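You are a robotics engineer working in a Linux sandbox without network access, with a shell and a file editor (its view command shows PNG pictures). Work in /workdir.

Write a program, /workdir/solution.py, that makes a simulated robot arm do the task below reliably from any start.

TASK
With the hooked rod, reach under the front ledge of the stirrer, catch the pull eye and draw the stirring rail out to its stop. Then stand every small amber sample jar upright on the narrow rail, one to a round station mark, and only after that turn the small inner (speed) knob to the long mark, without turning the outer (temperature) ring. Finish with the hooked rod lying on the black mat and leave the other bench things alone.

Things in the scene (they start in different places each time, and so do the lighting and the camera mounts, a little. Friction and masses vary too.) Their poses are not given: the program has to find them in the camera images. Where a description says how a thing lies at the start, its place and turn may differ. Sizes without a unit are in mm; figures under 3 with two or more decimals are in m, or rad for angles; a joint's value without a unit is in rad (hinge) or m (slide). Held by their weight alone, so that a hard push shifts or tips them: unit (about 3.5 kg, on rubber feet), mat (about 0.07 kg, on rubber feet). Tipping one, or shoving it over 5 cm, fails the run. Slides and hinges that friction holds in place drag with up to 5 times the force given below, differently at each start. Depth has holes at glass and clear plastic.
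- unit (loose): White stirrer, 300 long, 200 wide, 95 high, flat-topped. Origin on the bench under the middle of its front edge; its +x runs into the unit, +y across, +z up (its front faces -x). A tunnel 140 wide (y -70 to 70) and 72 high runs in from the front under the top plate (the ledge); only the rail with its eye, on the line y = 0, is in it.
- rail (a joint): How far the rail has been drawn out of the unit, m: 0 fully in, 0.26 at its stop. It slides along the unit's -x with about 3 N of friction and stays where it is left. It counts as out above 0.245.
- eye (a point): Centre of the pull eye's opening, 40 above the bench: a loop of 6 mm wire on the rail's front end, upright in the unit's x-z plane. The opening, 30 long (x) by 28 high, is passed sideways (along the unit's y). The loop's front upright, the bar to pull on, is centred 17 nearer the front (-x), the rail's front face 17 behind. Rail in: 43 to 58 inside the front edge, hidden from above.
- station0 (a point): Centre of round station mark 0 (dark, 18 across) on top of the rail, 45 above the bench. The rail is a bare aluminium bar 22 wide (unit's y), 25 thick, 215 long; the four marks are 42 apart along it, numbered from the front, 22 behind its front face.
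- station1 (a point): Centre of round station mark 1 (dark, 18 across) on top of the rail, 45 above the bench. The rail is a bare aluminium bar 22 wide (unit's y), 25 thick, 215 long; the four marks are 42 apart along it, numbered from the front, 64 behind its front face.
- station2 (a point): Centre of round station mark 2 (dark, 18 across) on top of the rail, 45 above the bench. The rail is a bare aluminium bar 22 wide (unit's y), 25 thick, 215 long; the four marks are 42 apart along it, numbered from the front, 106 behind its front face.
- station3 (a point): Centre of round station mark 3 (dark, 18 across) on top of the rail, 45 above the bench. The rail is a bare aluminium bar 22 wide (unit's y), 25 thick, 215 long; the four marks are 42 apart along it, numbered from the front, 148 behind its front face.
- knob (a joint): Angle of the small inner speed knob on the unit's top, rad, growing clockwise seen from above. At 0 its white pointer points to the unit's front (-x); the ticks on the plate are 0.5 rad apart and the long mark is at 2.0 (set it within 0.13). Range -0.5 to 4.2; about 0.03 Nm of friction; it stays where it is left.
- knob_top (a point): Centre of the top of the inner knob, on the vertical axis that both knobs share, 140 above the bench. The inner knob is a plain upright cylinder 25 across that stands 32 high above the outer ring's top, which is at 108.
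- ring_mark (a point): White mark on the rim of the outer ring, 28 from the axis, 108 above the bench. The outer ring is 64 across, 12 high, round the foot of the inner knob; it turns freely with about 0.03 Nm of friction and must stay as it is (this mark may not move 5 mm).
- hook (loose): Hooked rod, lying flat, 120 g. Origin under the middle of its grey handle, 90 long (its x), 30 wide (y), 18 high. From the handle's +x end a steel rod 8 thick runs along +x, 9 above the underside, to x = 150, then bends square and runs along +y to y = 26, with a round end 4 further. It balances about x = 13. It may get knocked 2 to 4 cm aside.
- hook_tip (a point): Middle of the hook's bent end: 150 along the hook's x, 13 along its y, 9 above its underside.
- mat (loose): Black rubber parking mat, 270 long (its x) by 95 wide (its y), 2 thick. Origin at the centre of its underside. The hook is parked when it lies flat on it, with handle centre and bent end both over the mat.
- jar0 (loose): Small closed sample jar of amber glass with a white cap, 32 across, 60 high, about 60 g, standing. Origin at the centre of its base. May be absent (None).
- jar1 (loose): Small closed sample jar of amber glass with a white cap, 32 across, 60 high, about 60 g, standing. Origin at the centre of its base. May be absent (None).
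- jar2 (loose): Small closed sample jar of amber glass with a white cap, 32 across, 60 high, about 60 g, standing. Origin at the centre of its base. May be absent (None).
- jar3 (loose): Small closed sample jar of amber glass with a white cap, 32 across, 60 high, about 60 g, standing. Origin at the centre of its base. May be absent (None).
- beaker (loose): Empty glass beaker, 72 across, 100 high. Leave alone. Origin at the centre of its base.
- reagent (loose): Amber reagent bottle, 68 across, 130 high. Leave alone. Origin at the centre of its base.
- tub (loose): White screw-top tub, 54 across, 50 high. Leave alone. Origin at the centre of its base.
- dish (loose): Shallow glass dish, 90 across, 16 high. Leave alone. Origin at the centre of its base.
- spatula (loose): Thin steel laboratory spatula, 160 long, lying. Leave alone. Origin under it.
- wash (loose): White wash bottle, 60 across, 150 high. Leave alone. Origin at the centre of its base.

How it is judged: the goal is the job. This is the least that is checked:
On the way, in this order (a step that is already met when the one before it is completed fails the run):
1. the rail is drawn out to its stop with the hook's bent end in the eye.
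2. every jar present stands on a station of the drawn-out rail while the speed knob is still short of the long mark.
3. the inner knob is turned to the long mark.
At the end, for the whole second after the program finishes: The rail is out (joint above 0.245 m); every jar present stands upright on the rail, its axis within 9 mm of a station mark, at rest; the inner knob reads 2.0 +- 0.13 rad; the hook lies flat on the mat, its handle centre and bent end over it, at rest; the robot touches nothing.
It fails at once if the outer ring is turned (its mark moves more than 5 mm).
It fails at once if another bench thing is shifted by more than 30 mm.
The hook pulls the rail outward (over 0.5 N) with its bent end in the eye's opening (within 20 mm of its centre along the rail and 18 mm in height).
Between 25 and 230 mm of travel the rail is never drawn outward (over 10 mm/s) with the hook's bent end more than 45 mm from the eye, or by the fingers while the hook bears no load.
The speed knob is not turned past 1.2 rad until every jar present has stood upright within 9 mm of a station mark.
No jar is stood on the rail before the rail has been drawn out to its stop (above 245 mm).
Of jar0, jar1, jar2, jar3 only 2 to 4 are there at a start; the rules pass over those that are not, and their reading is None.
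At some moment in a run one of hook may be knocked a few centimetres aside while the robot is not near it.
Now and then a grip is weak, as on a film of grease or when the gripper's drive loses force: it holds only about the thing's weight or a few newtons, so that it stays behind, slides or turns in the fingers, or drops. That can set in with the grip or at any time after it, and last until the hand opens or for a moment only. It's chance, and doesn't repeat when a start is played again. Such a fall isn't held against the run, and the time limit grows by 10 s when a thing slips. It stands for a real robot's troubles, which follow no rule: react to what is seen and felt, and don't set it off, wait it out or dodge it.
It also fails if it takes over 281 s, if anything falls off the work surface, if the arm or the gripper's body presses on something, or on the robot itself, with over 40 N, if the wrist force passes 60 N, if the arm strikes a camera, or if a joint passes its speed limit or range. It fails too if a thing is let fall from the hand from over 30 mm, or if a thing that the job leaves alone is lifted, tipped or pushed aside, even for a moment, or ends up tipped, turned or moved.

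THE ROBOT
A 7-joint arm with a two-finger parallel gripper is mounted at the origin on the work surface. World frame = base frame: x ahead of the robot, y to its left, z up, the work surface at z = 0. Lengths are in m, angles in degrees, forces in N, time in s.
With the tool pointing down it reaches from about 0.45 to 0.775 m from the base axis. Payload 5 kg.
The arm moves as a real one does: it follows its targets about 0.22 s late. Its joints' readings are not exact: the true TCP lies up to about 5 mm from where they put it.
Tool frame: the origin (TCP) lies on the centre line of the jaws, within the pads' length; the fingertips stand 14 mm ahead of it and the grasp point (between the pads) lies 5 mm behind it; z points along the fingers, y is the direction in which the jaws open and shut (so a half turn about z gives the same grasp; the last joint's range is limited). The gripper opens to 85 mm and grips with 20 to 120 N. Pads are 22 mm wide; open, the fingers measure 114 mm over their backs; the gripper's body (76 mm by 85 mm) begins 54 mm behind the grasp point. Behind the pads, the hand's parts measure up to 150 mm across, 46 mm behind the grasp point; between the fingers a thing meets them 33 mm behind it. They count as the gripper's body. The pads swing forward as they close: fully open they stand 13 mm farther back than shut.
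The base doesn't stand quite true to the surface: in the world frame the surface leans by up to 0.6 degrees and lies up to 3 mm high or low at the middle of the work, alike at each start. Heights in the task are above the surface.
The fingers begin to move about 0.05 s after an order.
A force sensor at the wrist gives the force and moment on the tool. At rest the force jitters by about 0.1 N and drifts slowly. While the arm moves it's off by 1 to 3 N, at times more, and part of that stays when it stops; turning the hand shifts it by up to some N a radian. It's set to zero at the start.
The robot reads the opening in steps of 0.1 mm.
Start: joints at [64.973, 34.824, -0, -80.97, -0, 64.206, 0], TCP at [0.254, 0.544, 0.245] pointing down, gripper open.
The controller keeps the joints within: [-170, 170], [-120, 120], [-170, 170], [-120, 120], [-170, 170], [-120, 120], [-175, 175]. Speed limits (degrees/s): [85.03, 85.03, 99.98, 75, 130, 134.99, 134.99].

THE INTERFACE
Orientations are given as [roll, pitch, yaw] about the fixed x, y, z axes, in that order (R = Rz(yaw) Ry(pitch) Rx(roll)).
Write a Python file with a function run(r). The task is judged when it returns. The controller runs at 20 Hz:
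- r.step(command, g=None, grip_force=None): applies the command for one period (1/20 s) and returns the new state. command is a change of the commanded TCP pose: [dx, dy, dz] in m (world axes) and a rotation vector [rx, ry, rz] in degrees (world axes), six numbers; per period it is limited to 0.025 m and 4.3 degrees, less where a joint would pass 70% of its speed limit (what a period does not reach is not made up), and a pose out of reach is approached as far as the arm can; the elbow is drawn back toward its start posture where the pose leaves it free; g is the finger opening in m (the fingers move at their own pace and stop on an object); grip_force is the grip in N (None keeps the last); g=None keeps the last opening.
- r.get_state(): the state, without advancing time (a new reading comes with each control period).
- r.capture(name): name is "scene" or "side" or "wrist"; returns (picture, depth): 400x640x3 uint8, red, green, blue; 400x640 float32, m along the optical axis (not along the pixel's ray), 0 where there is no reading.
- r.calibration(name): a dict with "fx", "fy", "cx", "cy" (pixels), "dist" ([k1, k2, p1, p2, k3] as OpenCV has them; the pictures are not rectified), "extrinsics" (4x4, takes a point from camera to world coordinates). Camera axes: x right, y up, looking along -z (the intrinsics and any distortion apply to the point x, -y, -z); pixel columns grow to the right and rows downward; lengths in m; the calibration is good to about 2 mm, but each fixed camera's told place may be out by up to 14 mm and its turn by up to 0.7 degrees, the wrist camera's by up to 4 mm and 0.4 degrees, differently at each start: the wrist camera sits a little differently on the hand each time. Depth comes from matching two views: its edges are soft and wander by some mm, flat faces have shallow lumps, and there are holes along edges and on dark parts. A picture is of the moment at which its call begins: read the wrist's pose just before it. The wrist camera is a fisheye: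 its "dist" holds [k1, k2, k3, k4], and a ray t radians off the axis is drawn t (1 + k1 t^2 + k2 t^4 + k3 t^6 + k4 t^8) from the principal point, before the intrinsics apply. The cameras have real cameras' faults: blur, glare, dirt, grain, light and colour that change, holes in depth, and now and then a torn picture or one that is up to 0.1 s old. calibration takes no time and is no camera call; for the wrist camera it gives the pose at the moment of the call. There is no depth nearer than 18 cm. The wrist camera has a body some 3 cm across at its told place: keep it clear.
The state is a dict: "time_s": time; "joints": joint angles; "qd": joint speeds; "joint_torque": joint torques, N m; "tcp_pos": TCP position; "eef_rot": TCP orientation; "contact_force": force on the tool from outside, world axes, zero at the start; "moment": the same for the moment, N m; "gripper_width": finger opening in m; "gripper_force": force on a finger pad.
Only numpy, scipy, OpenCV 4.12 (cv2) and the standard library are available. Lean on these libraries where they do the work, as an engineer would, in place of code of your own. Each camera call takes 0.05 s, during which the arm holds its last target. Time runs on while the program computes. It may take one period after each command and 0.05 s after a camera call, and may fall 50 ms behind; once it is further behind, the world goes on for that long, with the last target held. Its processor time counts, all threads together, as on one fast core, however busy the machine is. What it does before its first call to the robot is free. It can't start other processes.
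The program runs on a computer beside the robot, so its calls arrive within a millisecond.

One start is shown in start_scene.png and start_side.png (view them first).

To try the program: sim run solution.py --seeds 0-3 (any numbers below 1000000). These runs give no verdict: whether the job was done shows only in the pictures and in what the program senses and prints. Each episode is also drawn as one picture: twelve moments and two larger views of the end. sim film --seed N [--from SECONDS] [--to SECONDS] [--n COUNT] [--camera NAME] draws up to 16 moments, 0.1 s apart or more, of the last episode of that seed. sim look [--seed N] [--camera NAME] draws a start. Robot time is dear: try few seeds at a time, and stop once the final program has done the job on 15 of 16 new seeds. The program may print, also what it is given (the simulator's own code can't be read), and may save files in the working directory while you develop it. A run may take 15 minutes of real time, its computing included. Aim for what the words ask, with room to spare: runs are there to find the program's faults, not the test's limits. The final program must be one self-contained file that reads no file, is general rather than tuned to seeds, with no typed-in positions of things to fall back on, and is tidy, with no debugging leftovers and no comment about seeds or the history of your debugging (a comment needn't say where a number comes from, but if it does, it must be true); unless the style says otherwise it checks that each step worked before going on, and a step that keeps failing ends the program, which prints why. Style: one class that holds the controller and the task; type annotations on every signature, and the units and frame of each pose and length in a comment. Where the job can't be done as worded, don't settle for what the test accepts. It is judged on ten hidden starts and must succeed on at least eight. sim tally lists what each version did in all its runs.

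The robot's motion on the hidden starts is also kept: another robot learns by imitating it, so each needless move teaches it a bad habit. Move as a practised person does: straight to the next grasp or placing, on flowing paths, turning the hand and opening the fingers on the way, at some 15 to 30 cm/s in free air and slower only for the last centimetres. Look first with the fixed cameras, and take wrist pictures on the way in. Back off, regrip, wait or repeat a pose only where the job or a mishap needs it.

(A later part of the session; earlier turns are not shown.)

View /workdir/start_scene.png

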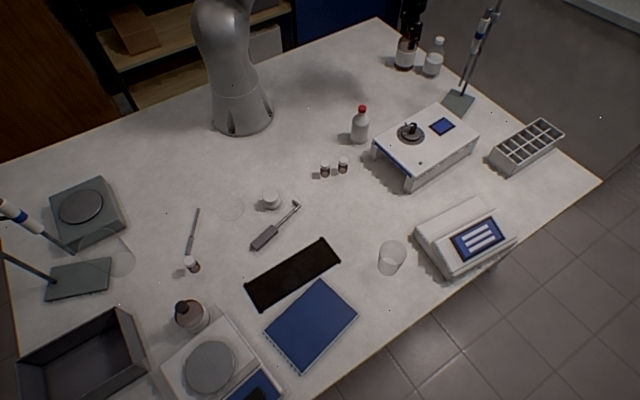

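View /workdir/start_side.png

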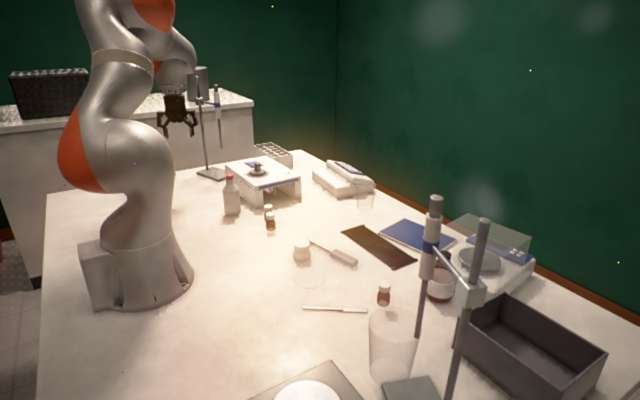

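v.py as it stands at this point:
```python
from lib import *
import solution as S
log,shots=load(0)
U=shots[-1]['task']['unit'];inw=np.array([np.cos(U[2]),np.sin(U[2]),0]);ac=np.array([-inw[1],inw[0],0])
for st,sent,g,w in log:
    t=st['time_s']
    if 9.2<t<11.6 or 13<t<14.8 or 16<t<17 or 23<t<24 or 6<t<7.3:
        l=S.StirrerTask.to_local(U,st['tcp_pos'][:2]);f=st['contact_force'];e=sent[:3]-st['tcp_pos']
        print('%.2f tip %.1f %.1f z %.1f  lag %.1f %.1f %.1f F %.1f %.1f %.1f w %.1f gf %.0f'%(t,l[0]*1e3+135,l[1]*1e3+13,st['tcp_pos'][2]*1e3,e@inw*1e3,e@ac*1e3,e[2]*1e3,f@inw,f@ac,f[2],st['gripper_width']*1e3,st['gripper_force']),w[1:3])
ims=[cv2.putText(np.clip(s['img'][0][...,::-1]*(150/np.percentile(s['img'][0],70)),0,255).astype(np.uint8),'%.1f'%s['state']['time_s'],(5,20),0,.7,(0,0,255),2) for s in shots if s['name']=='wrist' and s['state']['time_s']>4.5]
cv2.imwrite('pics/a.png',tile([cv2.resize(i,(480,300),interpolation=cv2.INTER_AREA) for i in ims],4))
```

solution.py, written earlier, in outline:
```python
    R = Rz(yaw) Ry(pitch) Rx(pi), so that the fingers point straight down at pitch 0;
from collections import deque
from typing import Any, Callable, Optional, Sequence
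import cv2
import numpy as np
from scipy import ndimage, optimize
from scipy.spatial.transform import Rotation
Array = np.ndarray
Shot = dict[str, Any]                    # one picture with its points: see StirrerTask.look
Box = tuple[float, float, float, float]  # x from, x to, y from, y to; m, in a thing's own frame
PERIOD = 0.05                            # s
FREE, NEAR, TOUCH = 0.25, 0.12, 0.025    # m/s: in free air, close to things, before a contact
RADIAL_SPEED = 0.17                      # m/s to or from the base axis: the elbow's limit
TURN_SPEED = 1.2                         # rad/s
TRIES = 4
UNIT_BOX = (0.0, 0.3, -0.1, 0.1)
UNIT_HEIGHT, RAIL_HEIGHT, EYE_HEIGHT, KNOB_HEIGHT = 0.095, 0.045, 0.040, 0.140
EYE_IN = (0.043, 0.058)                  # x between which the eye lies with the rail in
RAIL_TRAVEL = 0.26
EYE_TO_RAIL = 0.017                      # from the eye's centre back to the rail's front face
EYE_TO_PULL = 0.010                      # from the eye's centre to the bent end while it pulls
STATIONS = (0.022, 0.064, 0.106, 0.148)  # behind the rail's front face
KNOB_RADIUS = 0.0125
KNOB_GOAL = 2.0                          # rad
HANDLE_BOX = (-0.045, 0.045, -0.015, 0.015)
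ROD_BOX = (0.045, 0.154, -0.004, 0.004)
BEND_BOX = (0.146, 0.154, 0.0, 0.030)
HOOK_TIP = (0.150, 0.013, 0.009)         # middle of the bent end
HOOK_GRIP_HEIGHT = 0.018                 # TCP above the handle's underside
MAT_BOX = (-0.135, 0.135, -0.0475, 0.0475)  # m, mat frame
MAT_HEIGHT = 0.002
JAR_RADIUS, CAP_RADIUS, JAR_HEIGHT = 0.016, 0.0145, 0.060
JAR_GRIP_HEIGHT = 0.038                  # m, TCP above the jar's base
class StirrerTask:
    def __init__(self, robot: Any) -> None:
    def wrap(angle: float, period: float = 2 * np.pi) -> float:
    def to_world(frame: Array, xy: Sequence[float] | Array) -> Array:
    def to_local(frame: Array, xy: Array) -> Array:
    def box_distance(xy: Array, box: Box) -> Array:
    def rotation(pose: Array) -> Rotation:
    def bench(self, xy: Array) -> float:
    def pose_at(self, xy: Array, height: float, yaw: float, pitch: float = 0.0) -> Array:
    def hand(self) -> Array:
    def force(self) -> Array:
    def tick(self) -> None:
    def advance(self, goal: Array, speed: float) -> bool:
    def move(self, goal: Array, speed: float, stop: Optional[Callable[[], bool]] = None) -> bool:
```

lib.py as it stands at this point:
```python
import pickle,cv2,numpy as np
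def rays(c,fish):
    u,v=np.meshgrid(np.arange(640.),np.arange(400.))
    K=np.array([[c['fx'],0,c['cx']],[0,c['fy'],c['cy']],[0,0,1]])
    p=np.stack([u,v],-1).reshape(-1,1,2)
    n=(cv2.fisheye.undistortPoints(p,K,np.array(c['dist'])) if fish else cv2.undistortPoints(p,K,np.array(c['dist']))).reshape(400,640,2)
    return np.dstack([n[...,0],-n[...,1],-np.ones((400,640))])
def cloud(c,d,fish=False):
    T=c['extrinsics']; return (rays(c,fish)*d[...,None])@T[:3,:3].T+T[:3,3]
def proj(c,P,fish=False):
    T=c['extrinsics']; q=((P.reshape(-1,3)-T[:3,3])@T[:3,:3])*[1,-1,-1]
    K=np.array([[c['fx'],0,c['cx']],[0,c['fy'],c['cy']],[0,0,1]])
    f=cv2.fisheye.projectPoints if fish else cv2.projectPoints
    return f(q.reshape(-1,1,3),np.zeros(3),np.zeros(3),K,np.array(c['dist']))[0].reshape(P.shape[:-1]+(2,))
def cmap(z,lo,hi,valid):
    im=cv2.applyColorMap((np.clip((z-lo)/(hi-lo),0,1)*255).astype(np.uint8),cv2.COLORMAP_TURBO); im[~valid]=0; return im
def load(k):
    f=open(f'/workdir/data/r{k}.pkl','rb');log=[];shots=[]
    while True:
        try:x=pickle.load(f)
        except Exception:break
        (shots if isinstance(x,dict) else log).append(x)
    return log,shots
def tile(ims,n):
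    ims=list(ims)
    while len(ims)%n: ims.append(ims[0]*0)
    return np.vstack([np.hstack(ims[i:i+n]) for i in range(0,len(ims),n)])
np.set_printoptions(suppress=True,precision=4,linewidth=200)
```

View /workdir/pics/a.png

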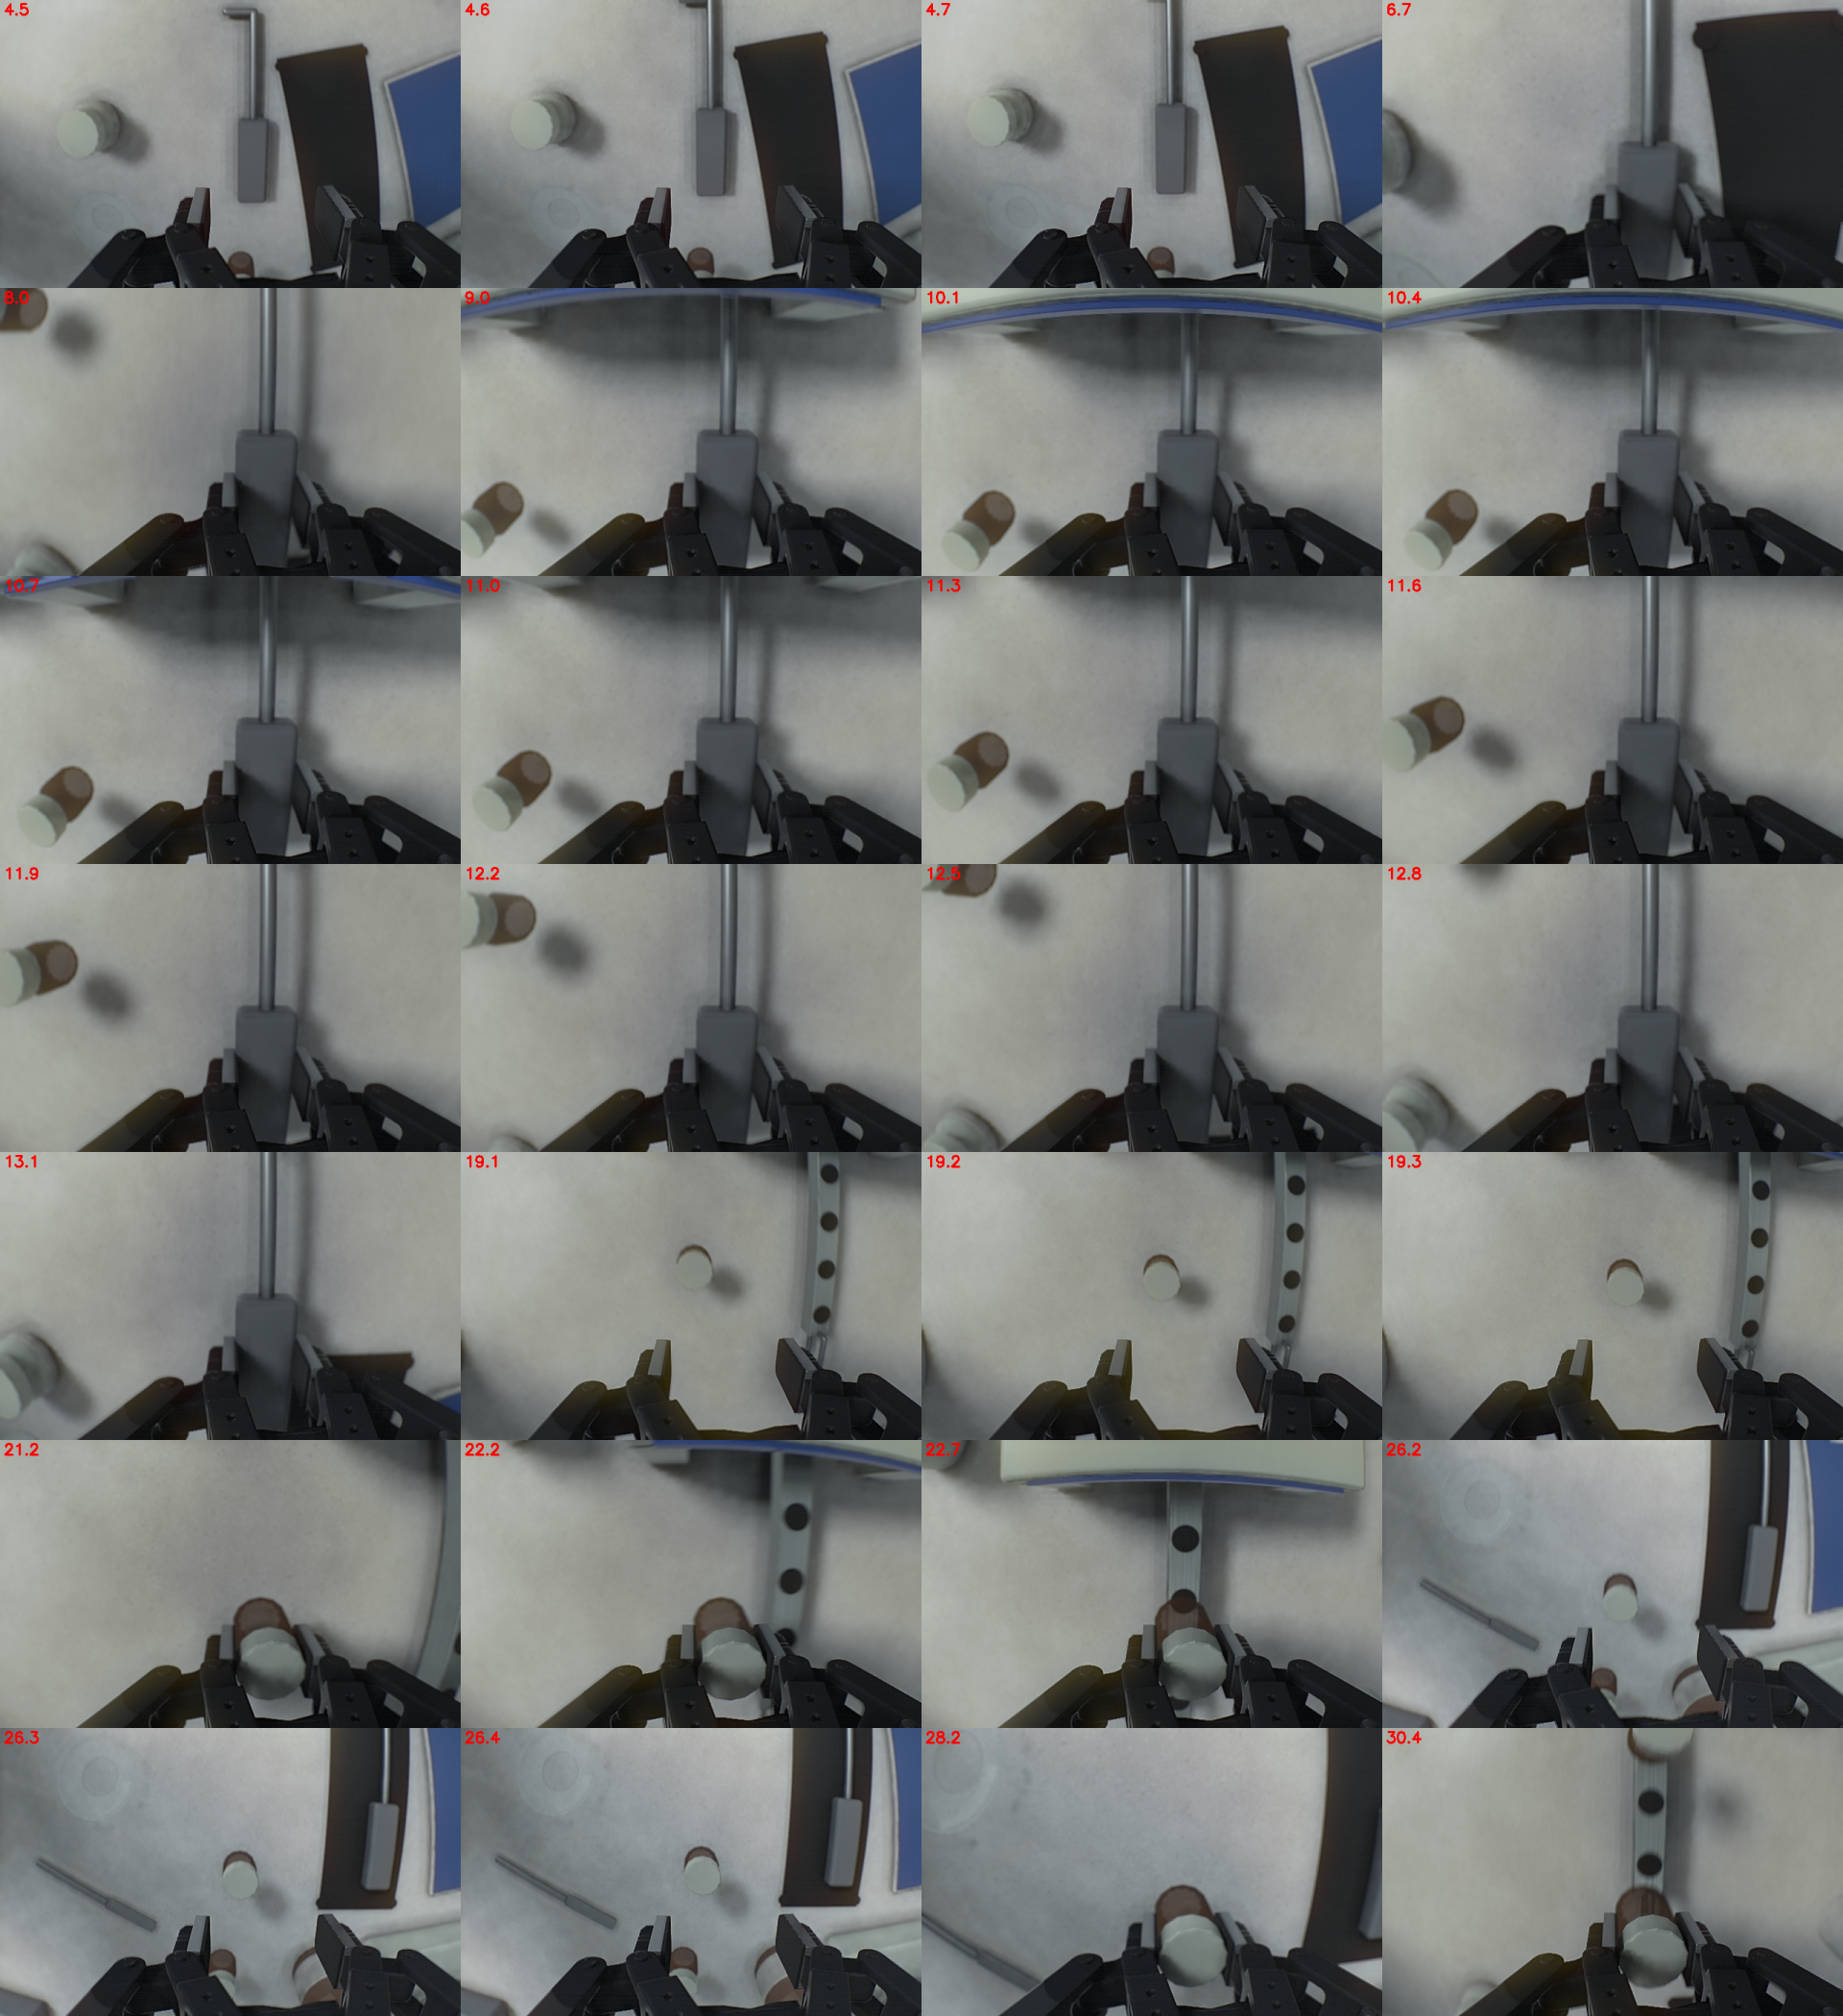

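```bash
cd /workdir; python3 - <<'E'
s=open('rec.txt').read()
s=s.replace("k=len(_g.glob('/workdir/data/r*.pkl')); _print('saving',k); s.f=open('/workdir/data/r%d.pkl'%k,'wb',buffering=0);","s.k=k=len(_g.glob('/workdir/data/r*.pkl')); _print('saving',k); s.n=0; s.f=open('/workdir/data/r%d.pkl'%k,'wb',buffering=0);")
s=s.replace("        _p.dump(dict(name=n,cal=c,state=st,img=x,","        s.n+=1; f=open('/workdir/data/s%d_%03d.bin'%(s.k,s.n),'wb')\n        _p.dump(dict(name=n,cal=c,state=st,img=x,").replace("'clutter')}),s.f); return x","'clutter')}),f); f.close(); return x")
open('rec.txt','w').write(s)
s=open('lib.py').read()
s=s.replace("    return log,shots","    import glob\n    shots+=[pickle.load(open(p,'rb')) for p in sorted(glob.glob(f'/workdir/data/s{k}_*.bin'))]\n    return log,shots")
open('lib.py','w').write(s)
E
cat > exp.txt <<'E'
def _main(t):
    t.calibrate_mount();t.survey();t.measure_unit();t.pick_hook();t.draw_rail()
    t.travel(t.pose_at(t.to_world(t.unit,(.0,0.0)),.25,t.unit[2]),t.hook_load());t.settle()
    shots=[t.look('wrist') for _ in range(3)]
    area, cell = (-0.045, 0.185, -0.145, 0.145), 0.001
    image = t.evidence(shots, t.unit, area, cell, (UNIT_HEIGHT - 0.005, UNIT_HEIGHT + 0.05))
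    f,sc=t.match(image, t.unit, area, cell, lambda xy: t.box_distance(xy, UNIT_BOX),(-0.005, 0.10, -0.105, 0.105), 0.005, np.radians(np.arange(-1,1.1,.2)))
    print('unit now',t.to_local(t.unit,f[:2]),f[2]-t.unit[2],sc)
    for dy in (0,-np.pi/2,-np.pi):
        t.move(t.pose_at(t.knob,.235,t.unit[2]+dy),FREE);t.settle(.0003)
        shots=[t.look('wrist') for _ in range(3)]
        print('knob',dy,[t.to_local(t.unit,t.find_disc([s],t.knob,.025,KNOB_RADIUS,KNOB_HEIGHT)[0]) for s in shots], [t.to_local(t.unit,s['xy'][(abs(s['height']-.14)<.003)&(np.linalg.norm(s['xy']-t.knob,axis=1)<.04)].mean(0)) for s in shots])
E
cat solution.py rec.txt exp.txt > dev.py; sim run dev.py --seeds 0-0;  sim run dev.py --seeds 4-4; cat > v.py <<'E'
from lib import *
import solution as S
for k in(1,2):
  log,shots=load(k)
  U=shots[-1]['task']['unit'];inw=np.array([np.cos(U[2]),np.sin(U[2]),0]);ac=np.array([-inw[1],inw[0],0])
  o=[]
  for st,sent,g,w in log:
    if 'draw_rail' in w and st['time_s']>9.5:
        l=S.StirrerTask.to_local(U,st['tcp_pos'][:2]);f=st['contact_force']
        o.append('%.1f:%.1f'%(l[0]*1e3+135,f@inw))
  print(*o)
E
python3 v.py
```

```text
seed 0: ran (25.92 s, 0.22 s of it while the program computed)
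  peaks (forces smoothed over 0.04 s; joint_speed as a share of its limit): {'wrist_N': 21.83, 'joint_speed': 0.48}
  printed:
    /workdir/dev.py:748: RuntimeWarning: Mean of empty slice.
      print('knob',dy,[t.to_local(t.unit,t.find_disc([s],t.knob,.025,KNOB_RADIUS,KNOB_HEIGHT)[0]) for s in shots], [t.to_local(t.unit,s['xy'][(abs(s['height']-.14)<.003)&(np.linalg.norm(s['xy']-t.knob,axis=1)<.04)].mean(0)) for s in shots])
    numpy/_core/_methods.py:136: RuntimeWarning: invalid value encountered in divide
      ret = um.true_divide(
    saving 1
    [0.1] mount [ 1.4 -1.9  0.7] [-0.9 -0.2  0.2  0.9  0.3 -0.3]
    [0.3] stirrer misfit 0.012261226773262024
    [0.3] mat misfit 0.007791464924812336
    [0.4] hook score 0.7625331878662109
    [2.9] unit [0.5557 0.2737 1.6457] 0.6118081212043762 shift [ 0.0095 -0.0063  0.    ]
    [4.7] hook [ 0.4832 -0.174   1.501 ] 0.8355327844619751 [0.0037 0.0017 0.0349]
    [6.6] width 0.028072
    [10.5] engaged True [-0.8548 -0.0019 -1.1755]
    [15.5] stop False -0.2305146492217851 15.184665944801907
    [19.0] unit now [-0.017 -0.   ] 0.0 0.36199963092803955
    [20.3] knob 0 [array([0.1364, 0.014 ]), array([0.1324, 0.0133]), array([0.1224, 0.0141])] [array([nan, nan]), array([nan, nan]), array([nan, nan])]
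    [22.5] knob -1.5707963267948966 [array([0.0986, 0.0179]), array([0.0977, 0.0059]), array([0.0967, 0.006 ])] [array([nan, nan]), array([nan, nan]), array([nan, nan])]
    [24.6] knob -3.141592653589793 [array([0.0946, 0.0443]), array([0.0905, 0.0436]), array([0.0986, 0.044 ])] [array([nan, nan]), array([nan, nan]), array([nan, nan])]
seed 0 drawn, picture: /workdir/pics/film_16_0.png
1 run
seed 4: ran (24.97 s, 0.28 s of it while the program computed)
  peaks (forces smoothed over 0.04 s; joint_speed as a share of its limit): {'wrist_N': 19.41, 'joint_speed': 0.48}
  printed:
    /workdir/dev.py:748: RuntimeWarning: Mean of empty slice.
      print('knob',dy,[t.to_local(t.unit,t.find_disc([s],t.knob,.025,KNOB_RADIUS,KNOB_HEIGHT)[0]) for s in shots], [t.to_local(t.unit,s['xy'][(abs(s['height']-.14)<.003)&(np.linalg.norm(s['xy']-t.knob,axis=1)<.04)].mean(0)) for s in shots])
    numpy/_core/_methods.py:136: RuntimeWarning: invalid value encountered in divide
      ret = um.true_divide(
    saving 2
    [0.1] mount [-1.6 -0.7 -3.5] [-0.9 -0.2  0.2  0.8  0.4 -0.4]
    [0.2] stirrer misfit 0.013557031750679016
    [0.3] mat misfit 0.006560800373554249
    [0.4] hook score 0.8420488238334656
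    [3.0] unit [0.5301 0.1952 1.4029] 0.602331280708313 shift [ 0.0187 -0.0093  0.    ]
    [4.7] hook [ 0.5187 -0.2153  1.5708] 0.8012490272521973 [-0.004  0.002  0.   ]
    [6.6] width 0.028072
    [10.3] engaged True [ 0.0594  0.0905 -1.1019]
    [14.6] stop True -0.21578779442457519 11.430301893256328
    [18.0] unit now [-0.001  0.   ] 0.0 0.4665079712867737
    [19.4] knob 0 [array([0.1329, 0.0209]), array([0.137 , 0.0206]), array([0.1329, 0.0209])] [array([nan, nan]), array([nan, nan]), array([nan, nan])]
    [21.5] knob -1.5707963267948966 [array([0.0968, 0.0066]), array([0.0976, 0.0139]), array([0.0976, 0.0078])] [array([nan, nan]), array([nan, nan]), array([nan, nan])]
    [23.7] knob -3.141592653589793 [array([0.0835, 0.049 ]), array([0.0835, 0.049 ]), array([0.0845, 0.0492])] [array([nan, nan]), array([nan, nan]), array([nan, nan])]
seed 4 drawn, picture: /workdir/pics/film_17_4.png
1 run
49.1:0.3 50.0:0.1 50.6:0.0 50.9:-0.3 51.1:-0.2 51.2:0.0 51.3:-0.0 51.4:-0.0 51.4:0.2 51.5:-0.0 51.5:0.3 51.5:0.3 51.5:0.2 51.5:0.6 51.5:0.1 51.5:-0.1 51.5:-0.3 51.5:-0.2 51.5:0.2 51.5:0.5 51.5:0.0 51.5:0.2 51.3:0.2 50.9:0.4 50.2:0.5 47.7:-0.1 46.4:0.3 44.9:0.6 43.1:0.2 41.1:0.4 36.7:-0.1 34.8:1.8 33.1:1.6 31.6:12.8 29.8:12.8 25.4:11.8 23.5:12.5 21.5:13.2 19.1:13.1 16.1:13.0 8.4:11.6 4.6:12.8 0.7:13.4 -3.7:13.4 -8.7:13.3 -19.3:11.5 -23.9:12.7 -28.3:13.3 -33.1:13.2 -38.3:13.7 -49.2:11.9 -53.8:13.4 -58.3:14.1 -63.1:14.0 -68.3:14.3 -79.2:11.4 -83.8:12.6 -88.3:13.5 -93.1:13.2 -98.3:13.2 -109.2:11.4 -113.8:12.1 -118.2:13.7 -123.1:13.8 -128.3:13.4 -139.1:12.0 -143.8:12.4 -148.2:13.6 -153.1:14.0 -158.3:13.6 -169.1:11.8 -173.7:12.9 -178.1:13.2 -182.6:13.1 -186.9:12.4 -190.8:11.7 -194.1:12.0 -196.8:11.7 -198.8:12.2 -200.5:12.3 -202.0:12.6 -203.3:12.2 -204.4:12.6 -205.6:12.2 -206.6:12.1 -207.7:12.4 -208.7:12.4 -209.7:12.3 -210.7:12.1 -211.7:12.4 -212.7:12.0 -213.7:12.1 -214.7:12.3 -215.7:12.2 -216.7:16.7 -217.6:15.7 -218.5:15.4 -219.5:15.0 -220.5:15.4 -221.5:15.2 -222.5:15.4 -223.5:15.4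 -224.5:15.5 -225.5:15.3 -226.5:15.2 -227.5:15.1 -228.5:15.2 -229.5:15.1 -230.5:15.3 -231.5:15.0 -232.4:14.6 -233.1:14.3 -233.5:14.2 -233.3:11.8 -233.0:5.1 -232.3:-0.5 -231.0:0.1 -229.3:0.4 -227.6:0.6 -226.1:0.3 -224.9:0.1 -224.1:0.4 -223.5:0.1 -223.2:0.0 -223.0:-0.2 -222.8:0.4 -223.0:-0.1 -223.8:0.1
50.9:-0.1 51.1:-0.2 51.2:-0.1 51.3:0.1 51.4:0.1 51.4:-0.1 51.5:-0.4 51.5:-0.2 51.5:0.1 51.5:-0.2 51.5:-0.2 51.5:-0.0 51.5:0.1 51.5:-0.1 51.5:0.5 51.5:0.1 51.5:-0.1 51.5:-0.0 51.4:-0.1 51.3:0.1 50.9:0.4 50.2:0.2 47.7:-0.4 46.4:-0.1 44.9:0.2 43.1:0.4 41.1:0.5 36.9:3.3 35.1:4.0 33.2:3.8 31.2:3.9 29.1:3.8 24.6:3.1 22.7:4.1 20.7:4.4 18.3:4.9 15.3:4.6 7.5:3.3 3.8:4.4 -0.1:5.2 -4.5:5.0 -9.5:4.8 -20.1:2.6 -24.7:4.4 -29.1:4.4 -34.0:4.8 -39.2:4.8 -50.0:2.8 -54.6:4.4 -59.1:5.1 -63.9:4.4 -69.1:4.3 -80.0:2.4 -84.6:4.1 -89.1:4.7 -93.9:5.1 -99.1:4.9 -110.0:3.0 -114.6:4.3 -119.1:4.3 -123.9:4.7 -129.1:4.6 -140.0:2.9 -144.6:4.3 -149.0:4.4 -153.9:5.0 -159.1:4.9 -170.0:3.6 -174.5:4.0 -178.9:4.1 -183.4:4.3 -187.7:4.3 -191.6:3.9 -194.9:3.0 -197.5:3.0 -199.6:3.0 -201.4:3.4 -202.8:3.5 -204.1:3.8 -205.3:3.4 -206.4:3.9 -207.5:3.8 -208.5:3.7 -209.5:3.7 -210.6:3.7 -211.6:3.4 -212.6:3.6 -213.6:3.4 -214.5:10.4 -215.0:16.7 -215.8:15.2 -216.5:11.9 -216.3:8.8 -215.9:3.1 -215.4:-0.6 -214.5:-0.4 -213.3:0.0 -212.1:0.0 -210.9:0.1 -209.9:-0.2 -209.2:-0.0 -208.7:0.4 -208.4:0.4 -208.2:0.1 -208.1:-0.3 -208.3:0.4 -209.1:0.5
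```

```bash
cd /workdir; cat > exp.txt <<'E'
def _main(t):
    t.calibrate_mount();t.survey();t.measure_unit()
    for dy in (0,-np.pi/2,-np.pi):
        t.move(t.pose_at(t.knob,.225,t.unit[2]+dy),FREE);t.settle(.0003)
        shots=[t.look('wrist') for _ in range(3)]
        print('knob',dy,[t.to_local(t.unit,t.find_disc([s],t.knob,.025,KNOB_RADIUS,KNOB_HEIGHT)[0]) for s in shots],t.read_knob(shots[0]))
    xy=t.to_world(t.unit,(.04,-.03));t.opening=0
    t.move(t.pose_at(xy,.2,t.target[3]),FREE);t.settle()
    s=t.look('wrist');m=(np.linalg.norm(s['xy']-xy,axis=1)<.04)&(abs(s['height']-.095)<.004)
    h=np.median(s['height'][m]);z=h+s['plane']@[*xy,1]
    g=t.target.copy();g[2]=z+.014+.005;t.move(g,NEAR);t.settle()
    f=t.feeler([0,0,1],2);g[2]-=.009;t.move(g,.004,f)
    print('top h',h,'touch',t.hand()[2]-z-.014,t.state['contact_force'])
    t.move(g+[0,0,.03,0,0],NEAR)
E
cat solution.py rec.txt exp.txt > dev.py; sim run dev.py --seeds 4-6 | grep -v misfit
```

```bash
cd /workdir; cat > v.py <<'E'
from lib import *
import solution as S
from scipy import ndimage
class F:
    def __init__(s,c):s.c=c
    def get_state(s):return s.sh['state']
    def calibration(s,n):return s.sh['cal'] if n==s.sh['name'] else s.c[n][0]
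    def capture(s,n):return s.sh['img']
G=pickle.load(open('data/g0.pkl','rb'))
f=F(G);strips=[]
for k in(0,1,2):
  log,shots=load(k);f.sh=shots[0];t=S.StirrerTask(f);row=[]
  for sh in shots:
    if 'draw_rail' in sh['where']:
        f.sh=sh;vars(t).update(sh['task']);t.state=sh['state'];s=t.look('wrist')
        fr=s['tool'][[0,1,3]]
        g=t.top_view(s,fr,(.005,.075,-.02,.02),.0005,s['tool'][2])
        row.append(np.clip(g.T[::-1]*100/np.median(g),0,255).astype(np.uint8))
  strips.append(np.hstack(row[:15]))
cv2.imwrite('pics/a.png',cv2.resize(np.vstack(strips),None,fx=1.6,fy=1.6))
E
python3 v.py
```

View /workdir/pics/a.png

```text
seed 4: ran (14.29 s, 0.29 s of it while the program computed)
  peaks (forces smoothed over 0.04 s; joint_speed as a share of its limit): {'wrist_N': 11.86, 'joint_speed': 0.48}
  printed:
    saving 4
    [0.1] mount [-1.6 -0.7 -3.5] [-0.9 -0.2  0.2  0.8  0.4 -0.4]
    [0.4] hook score 0.8403944373130798
    [3.0] unit [0.5297 0.1953 1.4001] 0.5957499146461487 shift [ 0.019  -0.0073  0.    ]
    [4.8] knob 0 [array([0.1112, 0.034 ]), array([0.1112, 0.034 ]), array([0.1112, 0.034 ])] 0.048991072780392164
    [7.0] knob -1.5707963267948966 [array([0.1128, 0.0364]), array([0.1128, 0.0364]), array([0.1128, 0.0364])] 0.047277677899791204
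    [9.1] knob -3.141592653589793 [array([0.1151, 0.0347]), array([0.1151, 0.0347]), array([0.1151, 0.0347])] 0.04028202687196747
    [12.7] top h 0.09532967 touch 0.0012309966290429807 [-1.2611 -0.2822 11.1197]
seed 5: ran (14.61 s, 0.36 s of it while the program computed)
  peaks (forces smoothed over 0.04 s; joint_speed as a share of its limit): {'wrist_N': 9.32, 'joint_speed': 0.48}
  printed:
    saving 3
    [0.1] mount [-3.4 -1.6 -2.2] [ 0.4  0.3 -0.5 -0.8 -0.1  0.1]
    [0.5] hook score 0.7930322885513306
    [3.1] unit [0.5679 0.2445 1.5848] 0.5917778611183167 shift [0.0119 0.0045 0.014 ]
    [5.0] knob 0 [array([0.1105, 0.0365]), array([0.1105, 0.0355]), array([0.1105, 0.0355])] -0.010045337006389765
    [7.1] knob -1.5707963267948966 [array([0.1115, 0.0374]), array([0.1115, 0.0374]), array([0.1115, 0.0374])] -0.07192687159656552
    [9.3] knob -3.141592653589793 [array([0.1125, 0.0364]), array([0.1135, 0.0364]), array([0.1125, 0.0364])] -0.003041639301365251
    [13.1] top h 0.09503725 touch 0.0006080977548555532 [-1.1719 -2.1165  8.675 ]
seed 6: ran (14.58 s, 0.18 s of it while the program computed)
  peaks (forces smoothed over 0.04 s; joint_speed as a share of its limit): {'wrist_N': 9.76, 'joint_speed': 0.48}
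  printed:
    saving 5
    [0.1] mount [-0.7 -1.9  2.6] [-0.2 -0.1  0.1  0.3  0.2 -0.2]
    [0.4] hook score 0.6937077045440674
    [3.1] unit [0.5745 0.199  1.5267] 0.565734326839447 shift [ 0.0037 -0.0062  0.    ]
    [4.9] knob 0 [array([0.1114, 0.0347]), array([0.1114, 0.0347]), array([0.1114, 0.0347])] 0.3239323018065712
    [7.0] knob -1.5707963267948966 [array([0.1133, 0.0368]), array([0.1134, 0.0358]), array([0.1134, 0.0358])] 0.29517922318198964
    [9.2] knob -3.141592653589793 [array([0.1144, 0.0338]), array([0.1144, 0.0338]), array([0.1144, 0.0348])] 0.29019666715823567
    [13.0] top h 0.09492879 touch 0.0004099464595004442 [-2.5102 -2.3993  8.9029]
seed 4 drawn, picture: /workdir/pics/film_20_4.png
seed 5 drawn, picture: /workdir/pics/film_20_5.png
seed 6 drawn, picture: /workdir/pics/film_20_6.png
3 run
```

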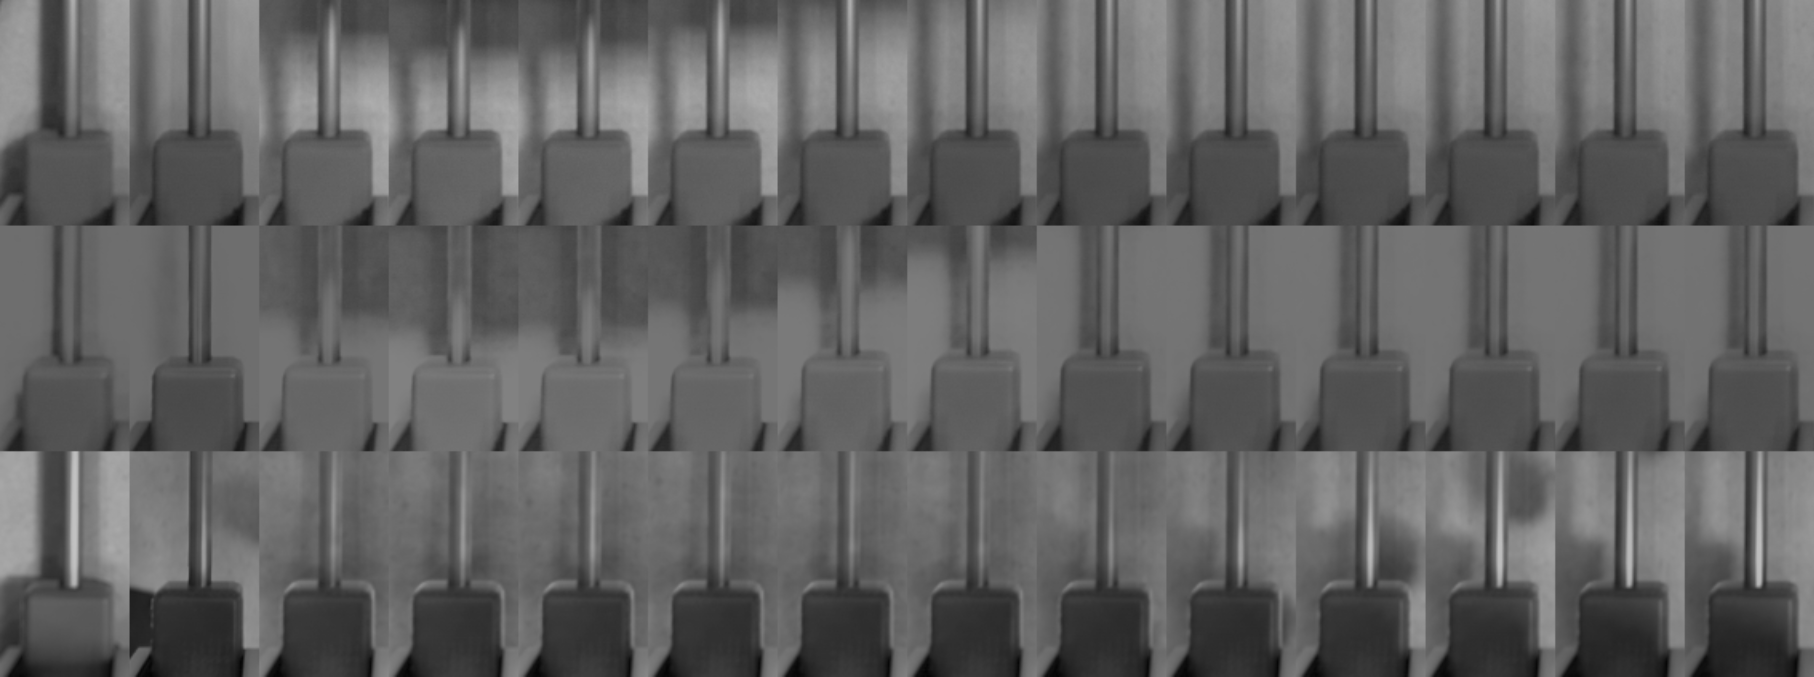

